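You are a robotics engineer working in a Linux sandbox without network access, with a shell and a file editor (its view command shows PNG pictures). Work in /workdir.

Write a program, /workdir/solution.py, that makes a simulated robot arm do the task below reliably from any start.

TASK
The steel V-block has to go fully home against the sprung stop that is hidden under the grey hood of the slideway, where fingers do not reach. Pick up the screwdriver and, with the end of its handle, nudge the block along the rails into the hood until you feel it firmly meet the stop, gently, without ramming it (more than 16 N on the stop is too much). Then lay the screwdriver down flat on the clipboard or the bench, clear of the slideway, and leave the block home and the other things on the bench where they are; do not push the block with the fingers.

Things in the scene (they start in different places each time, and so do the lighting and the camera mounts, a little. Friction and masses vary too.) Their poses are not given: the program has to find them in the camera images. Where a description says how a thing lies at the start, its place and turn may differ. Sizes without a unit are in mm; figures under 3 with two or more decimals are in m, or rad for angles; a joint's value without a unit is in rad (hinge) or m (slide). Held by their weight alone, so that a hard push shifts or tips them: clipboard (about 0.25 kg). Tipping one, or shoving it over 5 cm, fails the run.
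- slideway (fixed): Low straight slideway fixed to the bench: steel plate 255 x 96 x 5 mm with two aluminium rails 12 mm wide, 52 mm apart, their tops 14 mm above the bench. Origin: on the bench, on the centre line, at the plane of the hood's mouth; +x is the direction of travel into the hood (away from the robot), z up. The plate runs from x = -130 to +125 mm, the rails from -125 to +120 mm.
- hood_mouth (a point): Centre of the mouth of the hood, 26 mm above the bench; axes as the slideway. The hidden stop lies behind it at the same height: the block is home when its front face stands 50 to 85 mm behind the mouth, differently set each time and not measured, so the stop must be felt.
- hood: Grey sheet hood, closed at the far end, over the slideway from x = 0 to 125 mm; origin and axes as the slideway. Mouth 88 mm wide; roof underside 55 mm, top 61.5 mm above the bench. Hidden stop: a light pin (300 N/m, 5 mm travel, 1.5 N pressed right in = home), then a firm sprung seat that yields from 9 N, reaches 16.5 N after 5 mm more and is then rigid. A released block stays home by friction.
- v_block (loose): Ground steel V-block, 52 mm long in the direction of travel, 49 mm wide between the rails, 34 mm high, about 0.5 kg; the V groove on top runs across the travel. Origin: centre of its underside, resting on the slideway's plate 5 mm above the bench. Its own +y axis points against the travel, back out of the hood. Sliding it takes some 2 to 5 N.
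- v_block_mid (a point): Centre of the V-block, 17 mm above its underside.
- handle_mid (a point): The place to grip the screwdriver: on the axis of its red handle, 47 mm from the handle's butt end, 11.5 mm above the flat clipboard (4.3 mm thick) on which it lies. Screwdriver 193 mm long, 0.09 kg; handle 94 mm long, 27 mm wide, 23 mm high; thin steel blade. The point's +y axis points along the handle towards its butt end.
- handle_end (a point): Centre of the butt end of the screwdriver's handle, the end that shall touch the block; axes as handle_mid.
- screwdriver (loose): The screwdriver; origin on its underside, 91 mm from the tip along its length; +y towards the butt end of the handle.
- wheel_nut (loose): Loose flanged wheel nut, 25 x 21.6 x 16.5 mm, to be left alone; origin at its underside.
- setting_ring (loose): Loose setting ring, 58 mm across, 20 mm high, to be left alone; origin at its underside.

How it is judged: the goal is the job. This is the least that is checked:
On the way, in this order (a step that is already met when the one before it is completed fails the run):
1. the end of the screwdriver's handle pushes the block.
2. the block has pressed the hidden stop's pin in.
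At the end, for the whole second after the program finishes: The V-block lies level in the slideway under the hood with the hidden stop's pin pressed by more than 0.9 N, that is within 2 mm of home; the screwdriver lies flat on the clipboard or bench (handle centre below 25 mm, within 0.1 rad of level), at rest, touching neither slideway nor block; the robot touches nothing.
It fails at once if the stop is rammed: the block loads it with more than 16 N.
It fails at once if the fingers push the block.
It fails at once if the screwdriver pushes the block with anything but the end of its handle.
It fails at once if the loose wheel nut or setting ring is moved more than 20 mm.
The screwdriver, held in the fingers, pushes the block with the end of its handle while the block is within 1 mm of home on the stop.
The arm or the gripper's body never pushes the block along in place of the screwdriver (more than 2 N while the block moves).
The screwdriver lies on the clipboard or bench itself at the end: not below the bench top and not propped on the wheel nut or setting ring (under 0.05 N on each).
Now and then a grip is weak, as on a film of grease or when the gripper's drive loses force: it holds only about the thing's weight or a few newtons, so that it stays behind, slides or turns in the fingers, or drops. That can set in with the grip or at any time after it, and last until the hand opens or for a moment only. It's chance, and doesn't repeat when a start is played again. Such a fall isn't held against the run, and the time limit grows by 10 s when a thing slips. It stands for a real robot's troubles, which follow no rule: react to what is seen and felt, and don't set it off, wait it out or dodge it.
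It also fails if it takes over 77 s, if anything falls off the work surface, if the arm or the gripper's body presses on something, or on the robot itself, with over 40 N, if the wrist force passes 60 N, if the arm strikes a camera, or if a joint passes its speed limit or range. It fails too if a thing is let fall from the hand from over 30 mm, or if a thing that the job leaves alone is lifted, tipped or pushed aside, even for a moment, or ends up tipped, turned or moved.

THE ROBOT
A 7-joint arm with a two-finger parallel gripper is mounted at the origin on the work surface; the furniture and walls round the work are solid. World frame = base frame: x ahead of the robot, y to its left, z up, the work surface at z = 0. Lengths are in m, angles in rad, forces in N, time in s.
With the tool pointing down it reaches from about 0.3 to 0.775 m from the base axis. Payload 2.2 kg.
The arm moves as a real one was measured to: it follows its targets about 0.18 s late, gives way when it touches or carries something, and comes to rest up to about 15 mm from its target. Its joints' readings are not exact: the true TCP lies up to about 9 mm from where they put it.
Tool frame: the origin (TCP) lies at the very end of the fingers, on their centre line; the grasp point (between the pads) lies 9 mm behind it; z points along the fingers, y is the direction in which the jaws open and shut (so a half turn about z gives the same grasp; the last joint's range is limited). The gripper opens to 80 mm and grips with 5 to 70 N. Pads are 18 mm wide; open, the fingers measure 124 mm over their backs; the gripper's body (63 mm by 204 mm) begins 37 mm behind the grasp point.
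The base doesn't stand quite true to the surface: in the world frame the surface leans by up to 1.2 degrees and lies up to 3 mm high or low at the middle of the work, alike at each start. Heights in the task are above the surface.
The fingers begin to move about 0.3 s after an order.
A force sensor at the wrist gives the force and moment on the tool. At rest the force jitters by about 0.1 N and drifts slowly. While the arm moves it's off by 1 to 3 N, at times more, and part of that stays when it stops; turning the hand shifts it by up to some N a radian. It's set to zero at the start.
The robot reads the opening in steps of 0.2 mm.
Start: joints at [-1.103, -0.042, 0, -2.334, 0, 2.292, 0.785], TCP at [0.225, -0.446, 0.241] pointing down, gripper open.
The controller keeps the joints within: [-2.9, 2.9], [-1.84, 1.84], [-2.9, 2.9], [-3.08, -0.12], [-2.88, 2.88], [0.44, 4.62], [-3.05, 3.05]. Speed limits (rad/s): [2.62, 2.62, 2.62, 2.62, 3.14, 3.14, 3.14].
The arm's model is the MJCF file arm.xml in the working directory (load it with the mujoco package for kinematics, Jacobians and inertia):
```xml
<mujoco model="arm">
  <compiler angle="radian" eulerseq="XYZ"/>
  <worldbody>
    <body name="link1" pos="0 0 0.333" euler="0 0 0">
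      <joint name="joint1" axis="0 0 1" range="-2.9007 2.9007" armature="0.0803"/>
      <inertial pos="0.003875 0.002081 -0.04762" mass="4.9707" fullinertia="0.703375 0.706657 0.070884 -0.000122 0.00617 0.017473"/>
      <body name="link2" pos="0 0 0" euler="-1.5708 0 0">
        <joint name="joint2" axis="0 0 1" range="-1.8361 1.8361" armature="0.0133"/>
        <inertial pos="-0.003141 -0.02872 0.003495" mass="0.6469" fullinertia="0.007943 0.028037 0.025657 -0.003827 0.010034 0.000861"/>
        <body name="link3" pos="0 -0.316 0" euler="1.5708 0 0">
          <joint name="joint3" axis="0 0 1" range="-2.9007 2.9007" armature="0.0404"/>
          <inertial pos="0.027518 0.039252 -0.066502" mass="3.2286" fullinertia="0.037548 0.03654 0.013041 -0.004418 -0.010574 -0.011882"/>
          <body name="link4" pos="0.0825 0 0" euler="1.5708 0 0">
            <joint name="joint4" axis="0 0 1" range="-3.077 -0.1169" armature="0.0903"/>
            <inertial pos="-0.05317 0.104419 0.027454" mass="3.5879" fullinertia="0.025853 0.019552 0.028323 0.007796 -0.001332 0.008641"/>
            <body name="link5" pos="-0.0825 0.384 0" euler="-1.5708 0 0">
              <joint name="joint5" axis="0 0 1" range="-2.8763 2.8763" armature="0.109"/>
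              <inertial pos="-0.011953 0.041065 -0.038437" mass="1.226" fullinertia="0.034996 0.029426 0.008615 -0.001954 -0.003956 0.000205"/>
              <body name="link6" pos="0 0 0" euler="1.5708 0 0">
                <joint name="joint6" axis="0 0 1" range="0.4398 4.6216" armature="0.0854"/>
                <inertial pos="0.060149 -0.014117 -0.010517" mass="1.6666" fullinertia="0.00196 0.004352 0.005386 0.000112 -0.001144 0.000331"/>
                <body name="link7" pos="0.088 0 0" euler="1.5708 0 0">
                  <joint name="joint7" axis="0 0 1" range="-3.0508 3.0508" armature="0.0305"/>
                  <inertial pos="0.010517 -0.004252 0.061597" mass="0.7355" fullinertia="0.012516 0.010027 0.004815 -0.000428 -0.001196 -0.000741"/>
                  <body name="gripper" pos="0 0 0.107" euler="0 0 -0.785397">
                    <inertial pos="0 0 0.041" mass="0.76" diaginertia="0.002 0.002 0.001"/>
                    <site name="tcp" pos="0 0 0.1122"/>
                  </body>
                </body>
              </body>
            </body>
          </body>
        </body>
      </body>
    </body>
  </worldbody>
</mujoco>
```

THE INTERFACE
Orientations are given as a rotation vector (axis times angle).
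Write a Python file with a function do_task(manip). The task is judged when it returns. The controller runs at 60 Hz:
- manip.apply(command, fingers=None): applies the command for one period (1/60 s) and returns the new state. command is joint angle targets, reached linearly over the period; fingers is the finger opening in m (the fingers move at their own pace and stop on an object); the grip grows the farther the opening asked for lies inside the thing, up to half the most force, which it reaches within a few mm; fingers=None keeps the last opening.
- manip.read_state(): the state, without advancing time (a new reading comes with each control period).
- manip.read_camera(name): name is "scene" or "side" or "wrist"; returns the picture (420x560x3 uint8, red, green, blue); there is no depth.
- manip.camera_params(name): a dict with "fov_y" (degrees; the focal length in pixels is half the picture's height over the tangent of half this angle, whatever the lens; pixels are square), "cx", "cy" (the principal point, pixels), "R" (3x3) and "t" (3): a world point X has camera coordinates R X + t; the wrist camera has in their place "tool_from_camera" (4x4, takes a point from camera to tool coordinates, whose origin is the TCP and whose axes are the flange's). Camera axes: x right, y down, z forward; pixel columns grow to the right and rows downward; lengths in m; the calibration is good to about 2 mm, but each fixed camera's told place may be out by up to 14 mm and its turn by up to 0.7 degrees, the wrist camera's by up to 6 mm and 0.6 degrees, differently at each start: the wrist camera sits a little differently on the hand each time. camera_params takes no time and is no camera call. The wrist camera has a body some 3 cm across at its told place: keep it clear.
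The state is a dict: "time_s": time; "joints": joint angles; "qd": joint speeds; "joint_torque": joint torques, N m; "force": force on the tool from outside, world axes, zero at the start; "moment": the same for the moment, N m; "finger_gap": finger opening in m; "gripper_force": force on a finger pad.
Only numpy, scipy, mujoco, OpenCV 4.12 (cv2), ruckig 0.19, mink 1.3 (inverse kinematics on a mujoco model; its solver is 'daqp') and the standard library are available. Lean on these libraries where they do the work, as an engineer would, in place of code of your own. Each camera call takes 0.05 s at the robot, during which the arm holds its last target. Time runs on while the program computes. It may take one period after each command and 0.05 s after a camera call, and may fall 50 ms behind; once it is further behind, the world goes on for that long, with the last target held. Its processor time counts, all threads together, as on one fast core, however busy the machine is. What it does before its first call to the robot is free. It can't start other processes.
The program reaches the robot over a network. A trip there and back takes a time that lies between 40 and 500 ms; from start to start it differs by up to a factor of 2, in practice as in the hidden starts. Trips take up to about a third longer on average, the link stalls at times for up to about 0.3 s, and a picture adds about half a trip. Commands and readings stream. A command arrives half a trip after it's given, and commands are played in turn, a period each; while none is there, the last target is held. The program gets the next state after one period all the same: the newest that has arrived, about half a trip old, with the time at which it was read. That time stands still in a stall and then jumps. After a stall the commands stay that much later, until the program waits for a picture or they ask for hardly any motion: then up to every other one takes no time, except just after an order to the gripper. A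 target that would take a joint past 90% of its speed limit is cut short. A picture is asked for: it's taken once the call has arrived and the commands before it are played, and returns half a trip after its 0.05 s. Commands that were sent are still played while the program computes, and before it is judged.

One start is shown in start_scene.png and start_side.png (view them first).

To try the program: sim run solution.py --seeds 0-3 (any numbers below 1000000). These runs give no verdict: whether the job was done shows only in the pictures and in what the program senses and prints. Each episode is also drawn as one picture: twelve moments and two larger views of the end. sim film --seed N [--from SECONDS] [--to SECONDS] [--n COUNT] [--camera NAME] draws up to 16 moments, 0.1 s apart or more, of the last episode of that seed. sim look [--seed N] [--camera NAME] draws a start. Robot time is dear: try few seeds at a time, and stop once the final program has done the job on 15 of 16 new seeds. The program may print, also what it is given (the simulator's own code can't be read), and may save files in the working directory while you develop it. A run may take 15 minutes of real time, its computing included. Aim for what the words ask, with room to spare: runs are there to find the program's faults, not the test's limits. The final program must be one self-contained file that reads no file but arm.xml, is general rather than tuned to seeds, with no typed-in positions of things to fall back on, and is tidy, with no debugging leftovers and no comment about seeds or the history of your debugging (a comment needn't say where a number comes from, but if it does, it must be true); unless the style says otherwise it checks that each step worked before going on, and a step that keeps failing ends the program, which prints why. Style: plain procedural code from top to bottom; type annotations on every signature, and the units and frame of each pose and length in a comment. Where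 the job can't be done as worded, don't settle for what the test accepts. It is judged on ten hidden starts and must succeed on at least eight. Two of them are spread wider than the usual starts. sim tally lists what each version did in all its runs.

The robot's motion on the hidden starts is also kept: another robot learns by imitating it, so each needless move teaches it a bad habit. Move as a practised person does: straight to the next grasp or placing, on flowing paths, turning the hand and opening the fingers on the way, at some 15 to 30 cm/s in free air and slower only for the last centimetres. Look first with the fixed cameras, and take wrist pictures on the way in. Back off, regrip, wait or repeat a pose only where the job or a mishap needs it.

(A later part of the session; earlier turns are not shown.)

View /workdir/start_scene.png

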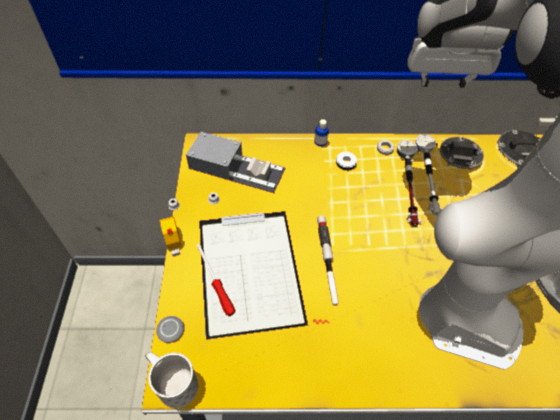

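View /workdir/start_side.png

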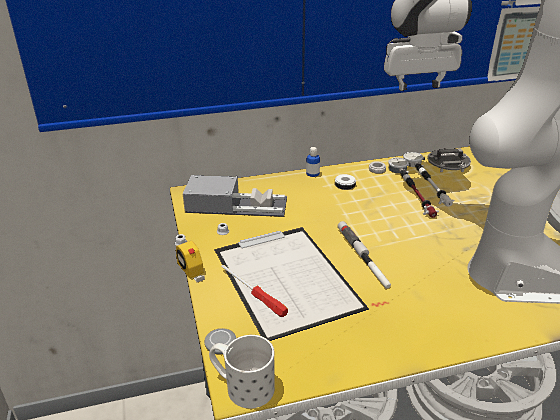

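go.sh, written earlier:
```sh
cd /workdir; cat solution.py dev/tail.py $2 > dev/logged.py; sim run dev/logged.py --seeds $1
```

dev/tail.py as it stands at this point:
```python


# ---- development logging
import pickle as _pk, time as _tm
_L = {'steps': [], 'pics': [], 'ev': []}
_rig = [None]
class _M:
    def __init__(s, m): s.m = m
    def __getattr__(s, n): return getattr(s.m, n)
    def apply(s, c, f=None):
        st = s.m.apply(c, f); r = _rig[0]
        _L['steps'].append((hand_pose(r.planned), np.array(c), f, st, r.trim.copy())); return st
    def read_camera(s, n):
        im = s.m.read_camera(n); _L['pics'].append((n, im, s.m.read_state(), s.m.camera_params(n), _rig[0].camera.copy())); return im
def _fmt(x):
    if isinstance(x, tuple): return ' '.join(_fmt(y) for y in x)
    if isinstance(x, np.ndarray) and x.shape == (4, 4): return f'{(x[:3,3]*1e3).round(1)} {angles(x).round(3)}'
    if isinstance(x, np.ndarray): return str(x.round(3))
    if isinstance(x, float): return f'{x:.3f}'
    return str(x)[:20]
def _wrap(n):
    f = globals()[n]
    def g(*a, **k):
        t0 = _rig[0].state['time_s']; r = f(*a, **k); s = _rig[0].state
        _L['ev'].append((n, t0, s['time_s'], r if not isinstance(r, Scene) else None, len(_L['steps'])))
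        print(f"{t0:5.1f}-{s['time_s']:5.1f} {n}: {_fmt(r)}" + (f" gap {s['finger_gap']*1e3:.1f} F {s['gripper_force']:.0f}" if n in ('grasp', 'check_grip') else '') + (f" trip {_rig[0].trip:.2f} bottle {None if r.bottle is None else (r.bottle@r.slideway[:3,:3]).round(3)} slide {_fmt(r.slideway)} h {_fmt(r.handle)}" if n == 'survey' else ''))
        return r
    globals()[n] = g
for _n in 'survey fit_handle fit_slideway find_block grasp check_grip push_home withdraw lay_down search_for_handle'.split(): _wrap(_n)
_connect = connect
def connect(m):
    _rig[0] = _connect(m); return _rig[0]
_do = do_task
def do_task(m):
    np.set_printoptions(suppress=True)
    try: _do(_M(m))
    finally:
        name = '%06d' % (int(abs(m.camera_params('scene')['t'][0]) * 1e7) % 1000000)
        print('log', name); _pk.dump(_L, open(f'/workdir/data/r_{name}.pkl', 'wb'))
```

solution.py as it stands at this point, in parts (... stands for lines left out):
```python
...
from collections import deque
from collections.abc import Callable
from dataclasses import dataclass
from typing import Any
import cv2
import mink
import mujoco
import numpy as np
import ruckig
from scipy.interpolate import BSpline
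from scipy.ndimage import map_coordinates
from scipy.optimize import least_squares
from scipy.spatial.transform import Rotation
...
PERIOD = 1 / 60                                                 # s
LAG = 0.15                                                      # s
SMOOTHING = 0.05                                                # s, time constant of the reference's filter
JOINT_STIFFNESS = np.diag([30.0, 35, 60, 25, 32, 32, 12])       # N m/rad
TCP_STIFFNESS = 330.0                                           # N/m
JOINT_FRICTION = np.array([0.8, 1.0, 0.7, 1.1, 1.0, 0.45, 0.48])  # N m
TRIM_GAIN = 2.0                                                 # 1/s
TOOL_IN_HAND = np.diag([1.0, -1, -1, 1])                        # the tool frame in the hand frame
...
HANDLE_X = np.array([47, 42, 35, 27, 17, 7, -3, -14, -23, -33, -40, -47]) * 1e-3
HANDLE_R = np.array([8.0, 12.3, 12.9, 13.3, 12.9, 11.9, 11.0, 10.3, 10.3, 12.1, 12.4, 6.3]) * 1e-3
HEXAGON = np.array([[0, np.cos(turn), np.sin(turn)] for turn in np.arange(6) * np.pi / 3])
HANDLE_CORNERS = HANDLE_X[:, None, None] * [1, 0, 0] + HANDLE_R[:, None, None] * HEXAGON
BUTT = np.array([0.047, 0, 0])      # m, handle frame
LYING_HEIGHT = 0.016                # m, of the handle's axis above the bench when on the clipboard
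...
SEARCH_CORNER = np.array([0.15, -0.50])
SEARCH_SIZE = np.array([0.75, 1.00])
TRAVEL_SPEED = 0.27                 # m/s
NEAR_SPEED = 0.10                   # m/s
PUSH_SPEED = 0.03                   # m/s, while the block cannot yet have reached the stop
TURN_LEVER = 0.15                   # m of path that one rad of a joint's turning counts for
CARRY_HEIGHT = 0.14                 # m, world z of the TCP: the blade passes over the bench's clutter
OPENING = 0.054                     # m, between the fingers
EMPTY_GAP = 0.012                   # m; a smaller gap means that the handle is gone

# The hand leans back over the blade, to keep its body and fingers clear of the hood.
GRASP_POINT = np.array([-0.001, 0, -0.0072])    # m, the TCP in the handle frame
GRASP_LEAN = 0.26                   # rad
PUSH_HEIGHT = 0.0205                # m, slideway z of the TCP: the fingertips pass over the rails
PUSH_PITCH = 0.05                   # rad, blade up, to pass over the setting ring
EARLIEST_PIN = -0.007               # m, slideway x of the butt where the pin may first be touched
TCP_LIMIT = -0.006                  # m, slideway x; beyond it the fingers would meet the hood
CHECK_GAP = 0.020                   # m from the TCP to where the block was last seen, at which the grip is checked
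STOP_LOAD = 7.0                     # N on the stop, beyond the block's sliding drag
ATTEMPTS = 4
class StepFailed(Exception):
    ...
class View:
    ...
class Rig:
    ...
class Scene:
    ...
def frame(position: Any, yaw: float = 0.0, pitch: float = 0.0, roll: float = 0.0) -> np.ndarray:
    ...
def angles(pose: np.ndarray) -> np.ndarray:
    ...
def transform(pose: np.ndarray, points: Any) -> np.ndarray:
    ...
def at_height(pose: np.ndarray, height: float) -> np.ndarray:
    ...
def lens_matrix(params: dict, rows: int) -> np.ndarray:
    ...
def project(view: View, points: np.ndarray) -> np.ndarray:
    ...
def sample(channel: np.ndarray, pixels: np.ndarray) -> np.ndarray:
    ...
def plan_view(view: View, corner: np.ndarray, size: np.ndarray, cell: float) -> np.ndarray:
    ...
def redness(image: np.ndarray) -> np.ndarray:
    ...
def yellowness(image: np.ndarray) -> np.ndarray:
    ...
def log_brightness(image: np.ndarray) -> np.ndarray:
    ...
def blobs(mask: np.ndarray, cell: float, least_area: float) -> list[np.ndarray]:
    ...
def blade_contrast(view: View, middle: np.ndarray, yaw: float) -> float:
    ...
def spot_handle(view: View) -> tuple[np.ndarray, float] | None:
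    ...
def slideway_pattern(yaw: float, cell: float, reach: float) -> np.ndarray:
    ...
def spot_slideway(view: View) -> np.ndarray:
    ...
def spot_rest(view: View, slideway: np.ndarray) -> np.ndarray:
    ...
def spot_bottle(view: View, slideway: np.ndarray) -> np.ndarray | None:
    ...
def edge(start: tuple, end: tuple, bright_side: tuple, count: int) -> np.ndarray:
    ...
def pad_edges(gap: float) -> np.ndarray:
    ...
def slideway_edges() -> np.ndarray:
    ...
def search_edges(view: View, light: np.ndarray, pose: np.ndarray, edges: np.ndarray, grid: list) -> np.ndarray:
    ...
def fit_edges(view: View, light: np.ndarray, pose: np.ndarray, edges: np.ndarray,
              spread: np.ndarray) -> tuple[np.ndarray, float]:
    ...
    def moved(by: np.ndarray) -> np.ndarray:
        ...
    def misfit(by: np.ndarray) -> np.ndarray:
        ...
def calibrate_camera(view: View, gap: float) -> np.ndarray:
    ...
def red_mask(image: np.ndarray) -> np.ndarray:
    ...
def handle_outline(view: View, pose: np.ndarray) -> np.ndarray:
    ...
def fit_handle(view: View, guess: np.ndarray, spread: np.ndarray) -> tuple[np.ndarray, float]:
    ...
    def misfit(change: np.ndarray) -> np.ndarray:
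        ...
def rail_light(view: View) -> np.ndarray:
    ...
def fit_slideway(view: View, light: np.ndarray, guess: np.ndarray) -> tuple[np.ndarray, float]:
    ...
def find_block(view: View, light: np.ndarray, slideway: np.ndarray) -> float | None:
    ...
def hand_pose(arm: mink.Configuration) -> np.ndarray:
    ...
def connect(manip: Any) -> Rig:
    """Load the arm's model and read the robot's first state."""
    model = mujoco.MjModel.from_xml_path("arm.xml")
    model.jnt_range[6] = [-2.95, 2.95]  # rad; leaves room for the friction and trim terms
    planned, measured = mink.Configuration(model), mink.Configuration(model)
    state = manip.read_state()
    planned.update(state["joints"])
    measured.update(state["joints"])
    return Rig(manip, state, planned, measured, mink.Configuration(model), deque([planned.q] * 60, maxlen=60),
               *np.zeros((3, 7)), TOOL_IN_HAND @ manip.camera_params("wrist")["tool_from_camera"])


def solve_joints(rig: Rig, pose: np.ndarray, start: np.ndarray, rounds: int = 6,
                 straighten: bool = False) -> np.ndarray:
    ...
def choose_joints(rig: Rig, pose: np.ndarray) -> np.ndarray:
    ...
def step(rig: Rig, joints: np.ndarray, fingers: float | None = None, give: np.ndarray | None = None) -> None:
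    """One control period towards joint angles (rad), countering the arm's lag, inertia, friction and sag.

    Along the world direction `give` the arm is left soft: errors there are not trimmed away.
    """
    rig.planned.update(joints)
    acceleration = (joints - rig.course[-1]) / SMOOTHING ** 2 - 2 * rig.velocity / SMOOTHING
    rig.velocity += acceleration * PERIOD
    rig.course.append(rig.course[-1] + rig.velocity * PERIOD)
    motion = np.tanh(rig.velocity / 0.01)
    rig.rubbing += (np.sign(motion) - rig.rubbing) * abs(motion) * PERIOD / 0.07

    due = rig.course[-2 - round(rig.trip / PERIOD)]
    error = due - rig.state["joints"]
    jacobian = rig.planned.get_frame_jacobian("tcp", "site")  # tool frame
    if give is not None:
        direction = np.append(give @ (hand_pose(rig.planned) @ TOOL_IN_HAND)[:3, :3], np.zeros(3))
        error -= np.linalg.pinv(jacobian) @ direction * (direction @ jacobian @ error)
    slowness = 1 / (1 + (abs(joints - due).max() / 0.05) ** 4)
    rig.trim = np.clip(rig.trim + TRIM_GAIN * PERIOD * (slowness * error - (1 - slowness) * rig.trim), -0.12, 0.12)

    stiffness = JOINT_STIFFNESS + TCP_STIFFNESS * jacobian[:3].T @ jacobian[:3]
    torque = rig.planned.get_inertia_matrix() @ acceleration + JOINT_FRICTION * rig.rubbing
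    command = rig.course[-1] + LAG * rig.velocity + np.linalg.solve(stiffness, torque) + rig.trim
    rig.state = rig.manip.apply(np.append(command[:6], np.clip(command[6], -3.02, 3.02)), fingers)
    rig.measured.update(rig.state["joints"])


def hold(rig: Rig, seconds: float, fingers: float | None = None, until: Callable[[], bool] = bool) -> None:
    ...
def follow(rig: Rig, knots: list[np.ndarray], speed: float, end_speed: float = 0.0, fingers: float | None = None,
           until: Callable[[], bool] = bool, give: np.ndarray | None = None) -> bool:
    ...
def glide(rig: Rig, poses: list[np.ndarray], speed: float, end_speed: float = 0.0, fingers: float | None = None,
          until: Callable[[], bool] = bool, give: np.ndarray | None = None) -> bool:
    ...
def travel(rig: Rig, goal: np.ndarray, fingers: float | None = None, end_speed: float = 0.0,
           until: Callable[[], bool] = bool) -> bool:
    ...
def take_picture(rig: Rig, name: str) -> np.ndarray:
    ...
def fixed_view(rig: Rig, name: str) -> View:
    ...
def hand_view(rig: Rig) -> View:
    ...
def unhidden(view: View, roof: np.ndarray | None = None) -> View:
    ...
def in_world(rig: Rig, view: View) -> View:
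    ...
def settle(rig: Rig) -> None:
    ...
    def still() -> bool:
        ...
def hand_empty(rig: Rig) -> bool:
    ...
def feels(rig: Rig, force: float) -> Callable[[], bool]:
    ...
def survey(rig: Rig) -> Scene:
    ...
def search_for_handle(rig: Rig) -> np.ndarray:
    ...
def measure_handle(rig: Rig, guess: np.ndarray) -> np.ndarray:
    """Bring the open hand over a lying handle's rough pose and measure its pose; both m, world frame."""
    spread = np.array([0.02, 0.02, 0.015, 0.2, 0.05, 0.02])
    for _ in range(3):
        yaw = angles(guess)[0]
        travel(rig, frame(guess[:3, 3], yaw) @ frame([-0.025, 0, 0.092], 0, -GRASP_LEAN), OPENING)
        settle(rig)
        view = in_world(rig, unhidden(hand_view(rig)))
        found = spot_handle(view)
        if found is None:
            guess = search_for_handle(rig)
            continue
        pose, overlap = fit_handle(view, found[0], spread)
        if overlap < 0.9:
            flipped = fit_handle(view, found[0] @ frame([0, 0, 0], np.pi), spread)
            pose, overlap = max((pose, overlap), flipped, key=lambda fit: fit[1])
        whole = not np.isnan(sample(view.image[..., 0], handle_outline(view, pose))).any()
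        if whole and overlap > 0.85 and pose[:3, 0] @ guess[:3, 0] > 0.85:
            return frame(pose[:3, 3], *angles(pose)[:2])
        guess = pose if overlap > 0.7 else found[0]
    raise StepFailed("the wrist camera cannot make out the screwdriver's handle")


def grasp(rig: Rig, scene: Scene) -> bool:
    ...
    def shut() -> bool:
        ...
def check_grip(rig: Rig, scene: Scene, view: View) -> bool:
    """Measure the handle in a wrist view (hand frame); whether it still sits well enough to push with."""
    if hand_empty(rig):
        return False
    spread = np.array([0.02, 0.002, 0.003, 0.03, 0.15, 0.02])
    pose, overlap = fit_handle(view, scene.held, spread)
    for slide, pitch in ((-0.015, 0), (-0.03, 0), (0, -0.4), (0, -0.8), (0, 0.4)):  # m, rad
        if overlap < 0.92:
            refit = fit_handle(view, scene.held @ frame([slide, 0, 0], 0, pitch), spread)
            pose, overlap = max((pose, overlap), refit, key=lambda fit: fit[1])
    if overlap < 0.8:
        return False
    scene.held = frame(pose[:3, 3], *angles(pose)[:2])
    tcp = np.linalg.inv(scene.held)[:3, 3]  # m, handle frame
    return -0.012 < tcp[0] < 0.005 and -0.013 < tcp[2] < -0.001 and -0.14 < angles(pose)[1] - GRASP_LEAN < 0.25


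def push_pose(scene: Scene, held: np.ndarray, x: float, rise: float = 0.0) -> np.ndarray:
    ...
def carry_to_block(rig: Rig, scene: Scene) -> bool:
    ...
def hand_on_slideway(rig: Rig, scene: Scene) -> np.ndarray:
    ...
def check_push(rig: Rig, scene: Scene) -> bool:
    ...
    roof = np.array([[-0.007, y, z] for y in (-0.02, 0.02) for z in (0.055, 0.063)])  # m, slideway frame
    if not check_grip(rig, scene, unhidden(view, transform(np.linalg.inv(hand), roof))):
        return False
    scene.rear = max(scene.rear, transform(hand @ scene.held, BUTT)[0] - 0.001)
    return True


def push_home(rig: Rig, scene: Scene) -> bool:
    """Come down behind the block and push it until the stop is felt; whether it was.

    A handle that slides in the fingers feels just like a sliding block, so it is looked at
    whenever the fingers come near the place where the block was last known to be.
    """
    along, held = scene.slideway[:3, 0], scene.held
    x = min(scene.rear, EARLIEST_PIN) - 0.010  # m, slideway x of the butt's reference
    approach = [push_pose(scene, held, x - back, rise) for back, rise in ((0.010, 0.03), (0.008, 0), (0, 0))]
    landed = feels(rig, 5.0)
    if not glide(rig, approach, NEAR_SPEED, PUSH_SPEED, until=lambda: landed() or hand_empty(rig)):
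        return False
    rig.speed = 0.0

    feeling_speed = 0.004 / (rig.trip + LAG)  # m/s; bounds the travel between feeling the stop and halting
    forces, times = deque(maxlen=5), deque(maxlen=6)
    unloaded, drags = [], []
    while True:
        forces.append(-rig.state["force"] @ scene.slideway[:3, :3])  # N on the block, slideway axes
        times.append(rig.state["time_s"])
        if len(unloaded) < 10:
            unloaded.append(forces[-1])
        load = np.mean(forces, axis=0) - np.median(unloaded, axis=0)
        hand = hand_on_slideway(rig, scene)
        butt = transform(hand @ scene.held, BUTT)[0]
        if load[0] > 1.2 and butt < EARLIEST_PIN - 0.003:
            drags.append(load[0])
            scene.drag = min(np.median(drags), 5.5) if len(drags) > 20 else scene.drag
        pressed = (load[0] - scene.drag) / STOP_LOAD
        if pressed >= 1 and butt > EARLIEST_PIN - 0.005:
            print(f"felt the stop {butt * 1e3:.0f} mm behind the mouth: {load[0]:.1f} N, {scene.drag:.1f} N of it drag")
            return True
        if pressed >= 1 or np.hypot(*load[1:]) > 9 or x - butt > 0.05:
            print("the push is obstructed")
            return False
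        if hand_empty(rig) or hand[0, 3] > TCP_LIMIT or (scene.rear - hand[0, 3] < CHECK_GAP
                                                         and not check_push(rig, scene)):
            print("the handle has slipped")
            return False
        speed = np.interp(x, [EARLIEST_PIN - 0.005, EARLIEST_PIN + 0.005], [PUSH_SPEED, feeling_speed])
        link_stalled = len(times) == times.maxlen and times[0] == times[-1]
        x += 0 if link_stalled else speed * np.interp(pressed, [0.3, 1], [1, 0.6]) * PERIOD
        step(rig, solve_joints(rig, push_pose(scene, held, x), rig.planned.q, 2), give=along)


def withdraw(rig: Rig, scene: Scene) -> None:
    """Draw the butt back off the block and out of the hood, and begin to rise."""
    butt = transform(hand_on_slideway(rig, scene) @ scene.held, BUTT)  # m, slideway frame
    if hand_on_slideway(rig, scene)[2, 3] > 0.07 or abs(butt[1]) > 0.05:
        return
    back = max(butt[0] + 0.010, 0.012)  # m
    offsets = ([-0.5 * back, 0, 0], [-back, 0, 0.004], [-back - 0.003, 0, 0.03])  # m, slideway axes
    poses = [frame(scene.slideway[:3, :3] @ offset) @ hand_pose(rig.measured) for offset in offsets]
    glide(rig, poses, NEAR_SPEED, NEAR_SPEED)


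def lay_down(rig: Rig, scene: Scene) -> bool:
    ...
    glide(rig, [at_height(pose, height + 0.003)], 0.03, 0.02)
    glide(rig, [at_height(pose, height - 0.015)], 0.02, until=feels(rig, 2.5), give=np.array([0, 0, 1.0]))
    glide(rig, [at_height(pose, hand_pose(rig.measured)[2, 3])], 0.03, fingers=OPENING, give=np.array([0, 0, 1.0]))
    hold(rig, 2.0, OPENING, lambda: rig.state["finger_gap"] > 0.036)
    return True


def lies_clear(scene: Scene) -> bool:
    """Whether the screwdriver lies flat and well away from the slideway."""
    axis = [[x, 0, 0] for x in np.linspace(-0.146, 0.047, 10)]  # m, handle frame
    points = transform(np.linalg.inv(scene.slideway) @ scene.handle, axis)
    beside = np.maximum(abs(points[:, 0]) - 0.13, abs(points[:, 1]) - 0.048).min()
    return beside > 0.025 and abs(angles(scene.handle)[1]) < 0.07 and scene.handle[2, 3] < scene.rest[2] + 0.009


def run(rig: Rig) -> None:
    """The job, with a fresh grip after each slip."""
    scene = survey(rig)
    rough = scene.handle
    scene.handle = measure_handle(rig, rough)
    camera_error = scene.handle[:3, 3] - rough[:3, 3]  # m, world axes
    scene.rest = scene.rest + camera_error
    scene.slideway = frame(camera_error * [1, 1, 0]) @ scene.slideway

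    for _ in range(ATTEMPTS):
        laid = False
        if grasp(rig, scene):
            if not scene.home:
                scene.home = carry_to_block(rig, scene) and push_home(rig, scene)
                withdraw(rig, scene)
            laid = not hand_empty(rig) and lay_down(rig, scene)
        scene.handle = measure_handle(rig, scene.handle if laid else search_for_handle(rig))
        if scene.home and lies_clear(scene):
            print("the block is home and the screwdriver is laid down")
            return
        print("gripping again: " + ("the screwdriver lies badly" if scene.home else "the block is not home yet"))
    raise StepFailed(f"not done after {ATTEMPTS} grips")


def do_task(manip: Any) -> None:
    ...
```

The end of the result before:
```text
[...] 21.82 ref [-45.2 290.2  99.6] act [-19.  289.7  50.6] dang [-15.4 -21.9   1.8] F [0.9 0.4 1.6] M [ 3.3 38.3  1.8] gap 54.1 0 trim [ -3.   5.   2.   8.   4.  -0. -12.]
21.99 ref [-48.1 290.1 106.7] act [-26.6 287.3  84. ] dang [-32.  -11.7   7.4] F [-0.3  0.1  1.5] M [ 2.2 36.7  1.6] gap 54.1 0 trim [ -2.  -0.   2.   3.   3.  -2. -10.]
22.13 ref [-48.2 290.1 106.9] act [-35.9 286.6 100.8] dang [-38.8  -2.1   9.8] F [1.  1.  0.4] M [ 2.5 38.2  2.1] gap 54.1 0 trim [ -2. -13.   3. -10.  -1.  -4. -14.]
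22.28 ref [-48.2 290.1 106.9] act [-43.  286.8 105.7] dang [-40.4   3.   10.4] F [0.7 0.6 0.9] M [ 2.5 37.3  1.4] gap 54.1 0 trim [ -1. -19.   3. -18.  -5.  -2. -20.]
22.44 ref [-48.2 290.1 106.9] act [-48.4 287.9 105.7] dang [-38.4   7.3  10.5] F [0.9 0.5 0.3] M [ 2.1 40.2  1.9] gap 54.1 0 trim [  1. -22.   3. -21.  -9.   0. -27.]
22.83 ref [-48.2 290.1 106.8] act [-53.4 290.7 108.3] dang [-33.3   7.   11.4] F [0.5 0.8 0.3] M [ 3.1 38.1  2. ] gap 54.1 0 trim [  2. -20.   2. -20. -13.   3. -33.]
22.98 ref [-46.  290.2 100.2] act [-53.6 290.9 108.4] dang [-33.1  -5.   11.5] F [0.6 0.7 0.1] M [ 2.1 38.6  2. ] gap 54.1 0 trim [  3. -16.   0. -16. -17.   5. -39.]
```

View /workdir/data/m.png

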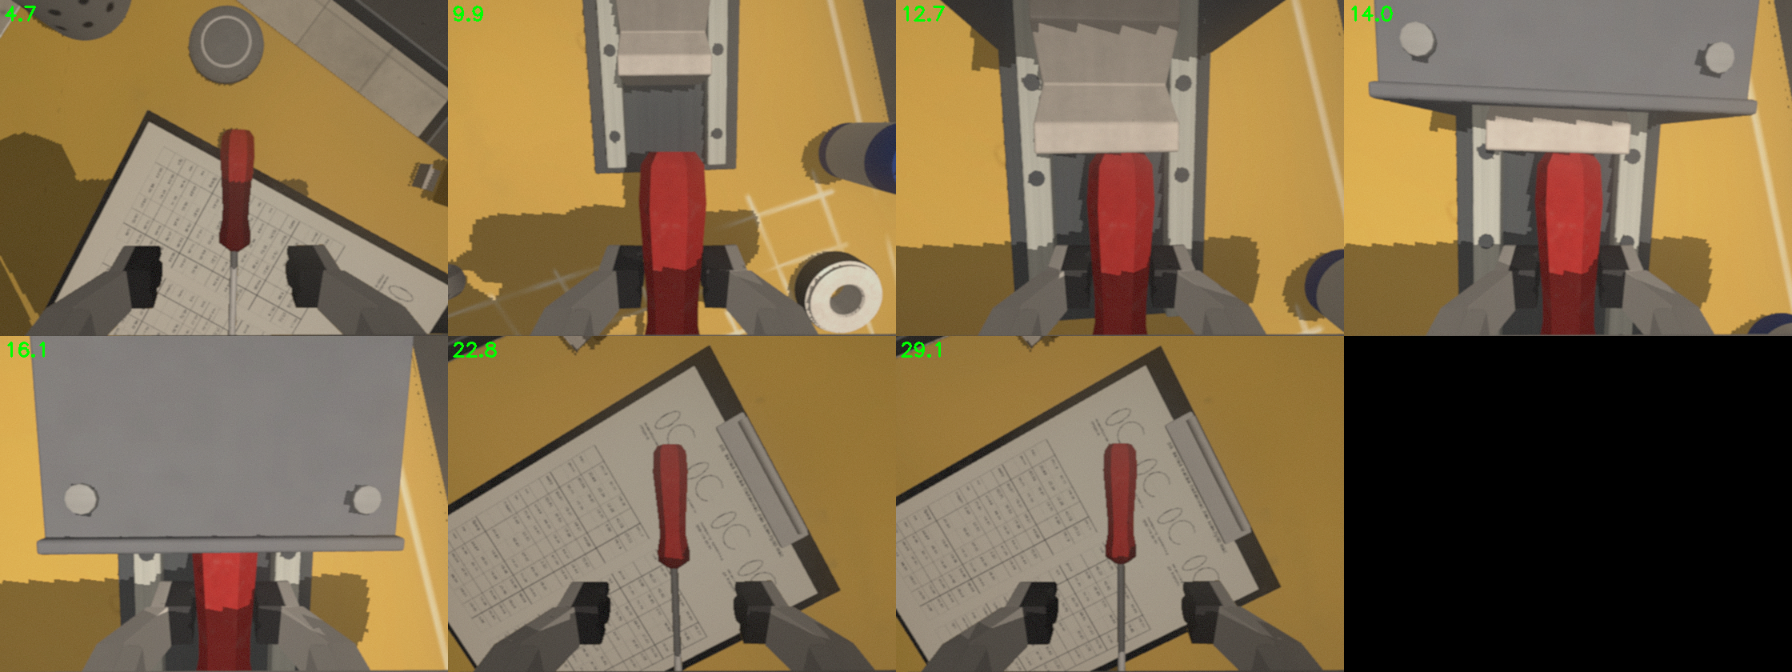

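```bash
cd /workdir; python - <<'E'
s=open('solution.py').read()
def rep(a,b,new):
    global s
    i=s.index(a);j=s.index(b,i);s=s[:i]+new+s[j:]
def sub(a,b):
    global s
    assert a in s,a
    s=s.replace(a,b)
sub("[-0.001, 0, -0.0072]","[-0.003, 0, -0.0066]")
sub('''    due = rig.course[-2 - round(rig.trip / PERIOD)]
    error''','''    # The reading answers a command of a round trip ago, or an older one after a stall of the link.
    answered = np.array(rig.course)[:-1 - round(rig.trip / PERIOD)][-24:]
    due = answered[np.linalg.norm(answered - rig.state["joints"], axis=1).argmin()]
    error''')
sub("    slowness = 1 / (1 + (abs(joints - due).max() / 0.05) ** 4)\n    rig.trim = np.clip(rig.trim + TRIM_GAIN * PERIOD * (slowness * error - (1 - slowness) * rig.trim), -0.12, 0.12)",
"    slow = 1 / (1 + (abs(joints - answered[-1]).max() / 0.06) ** 4)\n    rig.trim = np.clip(rig.trim + TRIM_GAIN * PERIOD * (slow * error - 3 * (1 - slow) * rig.trim), -0.12, 0.12)")
sub("deque([planned.q] * 60, maxlen=60)","deque([planned.q] * 70, maxlen=70)")
sub("            return frame(pose[:3, 3], *angles(pose)[:2])\n","            yaw, pitch, _ = angles(pose)\n            return frame(pose[:3, 3], yaw, pitch if abs(pitch) > 0.1 else 0)\n")
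sub('''    tcp = np.linalg.inv(scene.held)[:3, 3]  # m, handle frame
    return -0.012 < tcp[0] < 0.005 and''','''    tcp = np.linalg.inv(scene.held)[:3, 3]  # m, handle frame
    return -0.015 < tcp[0] < 0.006 and''')
rep("def push_home","    feeling_speed",'''def feel_for_stop(rig: Rig, scene: Scene, held: np.ndarray, x: float) -> bool:
    """Push on from a slideway x (m) of the butt of a handle held so (m, hand frame); whether the stop was felt.

    A handle that slides in the fingers feels just like a sliding block, so it is looked at
    whenever the fingers come near the place where the block was last known to be.
    """
''')
sub("rig.planned.q, 2), give=along)","rig.planned.q, 2), give=scene.slideway[:3, 0])")
rep("def withdraw","def lies_clear",'''def push_home(rig: Rig, scene: Scene) -> bool:
    """Come down behind the block, push it to the stop and draw back out of the hood; whether the block is home."""
    held = scene.held
    x = min(scene.rear, EARLIEST_PIN) - 0.010  # m, slideway x of the butt
    approach = [push_pose(scene, held, x - back, rise) for back, rise in ((0.010, 0.03), (0.008, 0), (0, 0))]
    landed = feels(rig, 5.0)
    if not glide(rig, approach, NEAR_SPEED, PUSH_SPEED, until=lambda: landed() or hand_empty(rig)):
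        return False
    home = feel_for_stop(rig, scene, held, x)

    reached = transform(hand_on_slideway(rig, scene) @ held, BUTT)[0]
    x = min(reached - 0.012, -0.016)
    retreat = ((reached, 0), (x, 0), (x - 0.005, 0.004), (x - 0.005, 0.03))  # m: slideway x, rise
    glide(rig, [push_pose(scene, held, *place) for place in retreat], 0.14, 0.14)
    return home


def rest_height(scene: Scene, picked: np.ndarray) -> float:
    """World z (m) of the handle at its resting place, on a bench that slopes from a world point where it lay."""
    way = scene.slideway[:3, 3] + [0, 0, LYING_HEIGHT] - picked
    share = np.clip((scene.rest - picked)[:2] @ way[:2] / (way[:2] @ way[:2]), 0, 1)
    return float(picked[2] + share * way[2])


def lay_down(rig: Rig, scene: Scene) -> bool:
    """Carry the screwdriver to the clipboard, set it down by feel and let go; False if it fell on the way."""
    scene.handle = frame(scene.rest, angles(scene.slideway)[0])
    pose = scene.handle @ np.linalg.inv(scene.held)
    height, down = pose[2, 3], np.array([0, 0, -1.0])
    if not travel(rig, at_height(pose, height + 0.008), end_speed=0.02, until=lambda: hand_empty(rig)):
        return False
    glide(rig, [at_height(pose, height + 0.003)], 0.02, 0.012)
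    glide(rig, [at_height(pose, height - 0.015)], 0.012, until=feels(rig, 2.5), give=down)
    glide(rig, [at_height(pose, hand_pose(rig.measured)[2, 3])], 0.03, fingers=OPENING, give=down)
    hold(rig, 2.0, OPENING, lambda: rig.state["finger_gap"] > 0.034)
    return True


''')
sub("abs(angles(scene.handle)[1]) < 0.07","abs(angles(scene.handle)[1]) < 0.1")
sub('''    camera_error = scene.handle[:3, 3] - rough[:3, 3]  # m, world axes
''','''    picked = scene.handle[:3, 3]  # m, world frame
    camera_error = picked - rough[:3, 3]  # m, world axes
''')
sub('''            if not scene.home:
                scene.home = carry_to_block(rig, scene) and push_home(rig, scene)
                withdraw(rig, scene)
''','''            if not scene.home and carry_to_block(rig, scene):
                scene.rest[2] = rest_height(scene, picked)
                scene.home = push_home(rig, scene)
''')
open('solution.py','w').write(s)
E
sed -i 's/ push_home withdraw/ feel_for_stop push_home/' dev/tail.py; python dev/cl.py "[.15]"; bash dev/go.sh 148,2,3,154 || true
```

```text
seed 148: ran (23.86 s, 0.21 s of it while the program computed)
  peaks (forces smoothed over 0.04 s; joint_speed as a share of its limit): {'wrist_N': 11.39, 'joint_speed': 0.47}
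  printed:
      0.0-  0.4 survey: Scene(handle=array([ trip 0.10 bottle [-0.144 -0.095  0.052] slide [ 600. -210.    0.] [0.32 0.   0.  ] h [494.9 193.5  16. ] [-1.321  0.     0.   ]
      4.3-  4.3 fit_handle: [506.4 204.2  14.7] [-1.324 -0.006  0.001] 0.949
      4.3-  6.4 grasp: True gap 24.8 F 35
     10.1- 10.1 fit_handle: [3.8 0.1 5.9] [0.006 0.255 0.002] 0.974
     10.1- 10.1 check_grip: True gap 24.8 F 35
     10.1- 10.1 fit_slideway: [ 601.2 -199.     8.8] [ 0.33   0.001 -0.019] 0.964
     10.1- 10.1 find_block: -0.076
     12.8- 12.8 fit_handle: [3.6 0.1 6.5] [ 0.006  0.215 -0.   ] 0.978
     12.8- 12.8 check_grip: True gap 24.8 F 35
     14.6- 14.6 fit_handle: [4.2 0.2 6.1] [0.008 0.234 0.002] 0.986
     14.6- 14.6 check_grip: True gap 24.8 F 35
    felt the stop 10 mm behind the mouth: 9.9 N, 2.9 N of it drag
     10.9- 16.8 feel_for_stop: True
     10.1- 17.5 push_home: True
     17.5- 20.8 lay_down: True
     22.5- 22.5 fit_handle: [521.7  94.   17.4] [0.321 0.019 0.001] 0.961
    the block is home and the screwdriver is laid down
    log 801245
seed 2: ran (23.27 s, 0.43 s of it while the program computed)
  peaks (forces smoothed over 0.04 s; joint_speed as a share of its limit): {'wrist_N': 11.28, 'joint_speed': 0.29}
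  printed:
      0.0-  0.6 survey: Scene(handle=array([ trip 0.11 bottle [-0.15  -0.164  0.052] slide [ 615. -125.    0.] [0.08 0.   0.  ] h [448.8 265.6  16. ] [0.543 0.    0.   ]
      4.6-  4.6 fit_handle: [465.8 244.3  15.1] [ 0.546 -0.017 -0.002] 0.960
      4.6-  6.9 grasp: True gap 24.8 F 35
     10.1- 10.1 fit_handle: [-1.  0.  5.] [-0.008  0.263  0.001] 0.974
     10.1- 10.1 check_grip: True gap 24.8 F 35
     10.1- 10.1 fit_slideway: [ 633.3 -158.     8.4] [ 0.109 -0.011 -0.043] 0.938
     10.1- 10.1 find_block: -0.082
     12.7- 12.7 fit_handle: [-2.3  0.1  5.5] [-0.01   0.22   0.002] 0.964
     12.7- 12.7 check_grip: True gap 24.8 F 35
     13.9- 13.9 fit_handle: [-2.3  0.2  5.5] [-0.011  0.22   0.002] 0.966
     13.9- 13.9 check_grip: True gap 24.8 F 35
     15.4- 15.4 fit_handle: [-1.5  0.2  5.6] [-0.025  0.328 -0.003] 0.977
     15.4- 15.4 check_grip: True gap 24.8 F 35
    felt the stop 3 mm behind the mouth: 10.2 N, 3.2 N of it drag
     10.9- 16.4 feel_for_stop: True
     10.1- 17.0 push_home: True
     17.0- 20.1 lay_down: True
     21.9- 21.9 fit_handle: [522.8  87.4  17.5] [ 0.111  0.012 -0.   ] 0.960
    the block is home and the screwdriver is laid down
    log 937176
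seed 3: ran (24.02 s, 0.41 s of it while the program computed)
  peaks (forces smoothed over 0.04 s; joint_speed as a share of its limit): {'wrist_N': 12.46, 'joint_speed': 0.55}
  printed:
      0.0-  0.5 survey: Scene(handle=array([ trip 0.09 bottle [-0.079 -0.188  0.052] slide [ 560. -135.    0.] [0.08 0.   0.  ] h [487.4 135.   16. ] [-2.36  0.    0.  ]
      4.5-  4.5 fit_handle: [495.9 129.1  14.5] [-2.376  0.015 -0.   ] 0.956
      4.5-  6.6 grasp: True gap 24.8 F 35
      9.6-  9.6 fit_handle: [5.6 0.1 7.1] [0.012 0.281 0.004] 0.976
      9.6-  9.6 check_grip: True gap 24.8 F 35
      9.6-  9.6 fit_slideway: [ 561.9 -141.8    5.9] [ 0.082 -0.005 -0.029] 0.958
      9.6-  9.6 find_block: -0.072
     12.6- 12.6 fit_handle: [5.7 0.3 7.5] [ 0.003  0.289 -0.003] 0.977
     12.6- 12.6 check_grip: True gap 24.8 F 35
     14.2- 14.2 fit_handle: [6.8 0.2 8. ] [0.004 0.324 0.   ] 0.982
     14.2- 14.2 check_grip: True gap 24.8 F 35
    felt the stop 29 mm behind the mouth: 9.8 N, 2.8 N of it drag
     10.5- 17.2 feel_for_stop: True
      9.6- 18.0 push_home: True
     18.0- 20.8 lay_down: True
     22.6- 22.6 fit_handle: [527.3  83.8  17.8] [0.039 0.002 0.   ] 0.964
    the block is home and the screwdriver is laid down
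    log 047598
seed 154: ran (25.6 s, 0.49 s of it while the program computed)
  peaks (forces smoothed over 0.04 s; joint_speed as a share of its limit): {'wrist_N': 10.83, 'joint_speed': 0.34}
  printed:
      0.0-  0.5 survey: Scene(handle=array([ trip 0.11 bottle [-0.199 -0.182  0.052] slide [ 640. -120.    0.] [0.16 0.   0.  ] h [418.5 287.9  16. ] [-0.097  0.     0.   ]
      4.9-  4.9 fit_handle: [435.2 296.7  14.4] [-0.078  0.006 -0.001] 0.951
      4.9-  7.1 grasp: True gap 24.8 F 35
     10.5- 10.5 fit_handle: [0.8 0.1 6.1] [0.012 0.271 0.005] 0.967
     10.5- 10.5 check_grip: True gap 24.8 F 35
     10.5- 10.5 fit_slideway: [ 664.3 -119.3    9. ] [ 0.149 -0.018 -0.023] 0.953
     10.5- 10.5 find_block: -0.096
     13.2- 13.2 fit_handle: [0.  0.1 5.7] [0.01  0.226 0.003] 0.966
     13.2- 13.2 check_grip: True gap 24.8 F 35
     14.5- 14.5 fit_handle: [0.1 0.1 5.8] [ 0.008  0.232 -0.   ] 0.969
     14.5- 14.5 check_grip: True gap 24.8 F 35
     15.8- 15.8 fit_handle: [2.4 0.2 5.8] [ 0.006  0.277 -0.   ] 0.981
     15.8- 15.8 check_grip: True gap 24.8 F 35
    felt the stop 23 mm behind the mouth: 9.7 N, 2.7 N of it drag
     11.4- 18.4 feel_for_stop: True
     10.5- 19.1 push_home: True
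     19.1- 22.5 lay_down: True
     24.2- 24.2 fit_handle: [515.1  92.5  17.4] [ 0.127 -0.001 -0.   ] 0.962
    the block is home and the screwdriver is laid down
    log 982327
seed 2 drawn, picture: /workdir/pics/film_21_2.png
seed 3 drawn, picture: /workdir/pics/film_21_3.png
seed 148 drawn, picture: /workdir/pics/film_21_148.png
seed 154 drawn, picture: /workdir/pics/film_21_154.png
4 run
Traceback (most recent call last):
ValueError: not enough values to unpack (expected 2, got 0)

During handling of the above exception, another exception occurred:

Traceback (most recent call last):
  File "/workdir/dev/cl.py", line 28, in <module>
    travel(r,push_pose(sc,-.112,.062));t=m.t;settle(r);o+=['settle %.2f'%(m.t-t),er()];hold(r,.2);n=len(m.E);X=-.088
             ~~~~~~~~~^^^^^^^^^^^^^^^
  File "/workdir/solution.py", line 747, in push_pose
    hand = frame(-BUTT) @ np.linalg.inv(held)  # m, handle axes at the butt
                          ~~~~~~~~~~~~~^^^^^^
numpy.linalg.LinAlgError: 0-dimensional array given. Array must be at least two-dimensional
```

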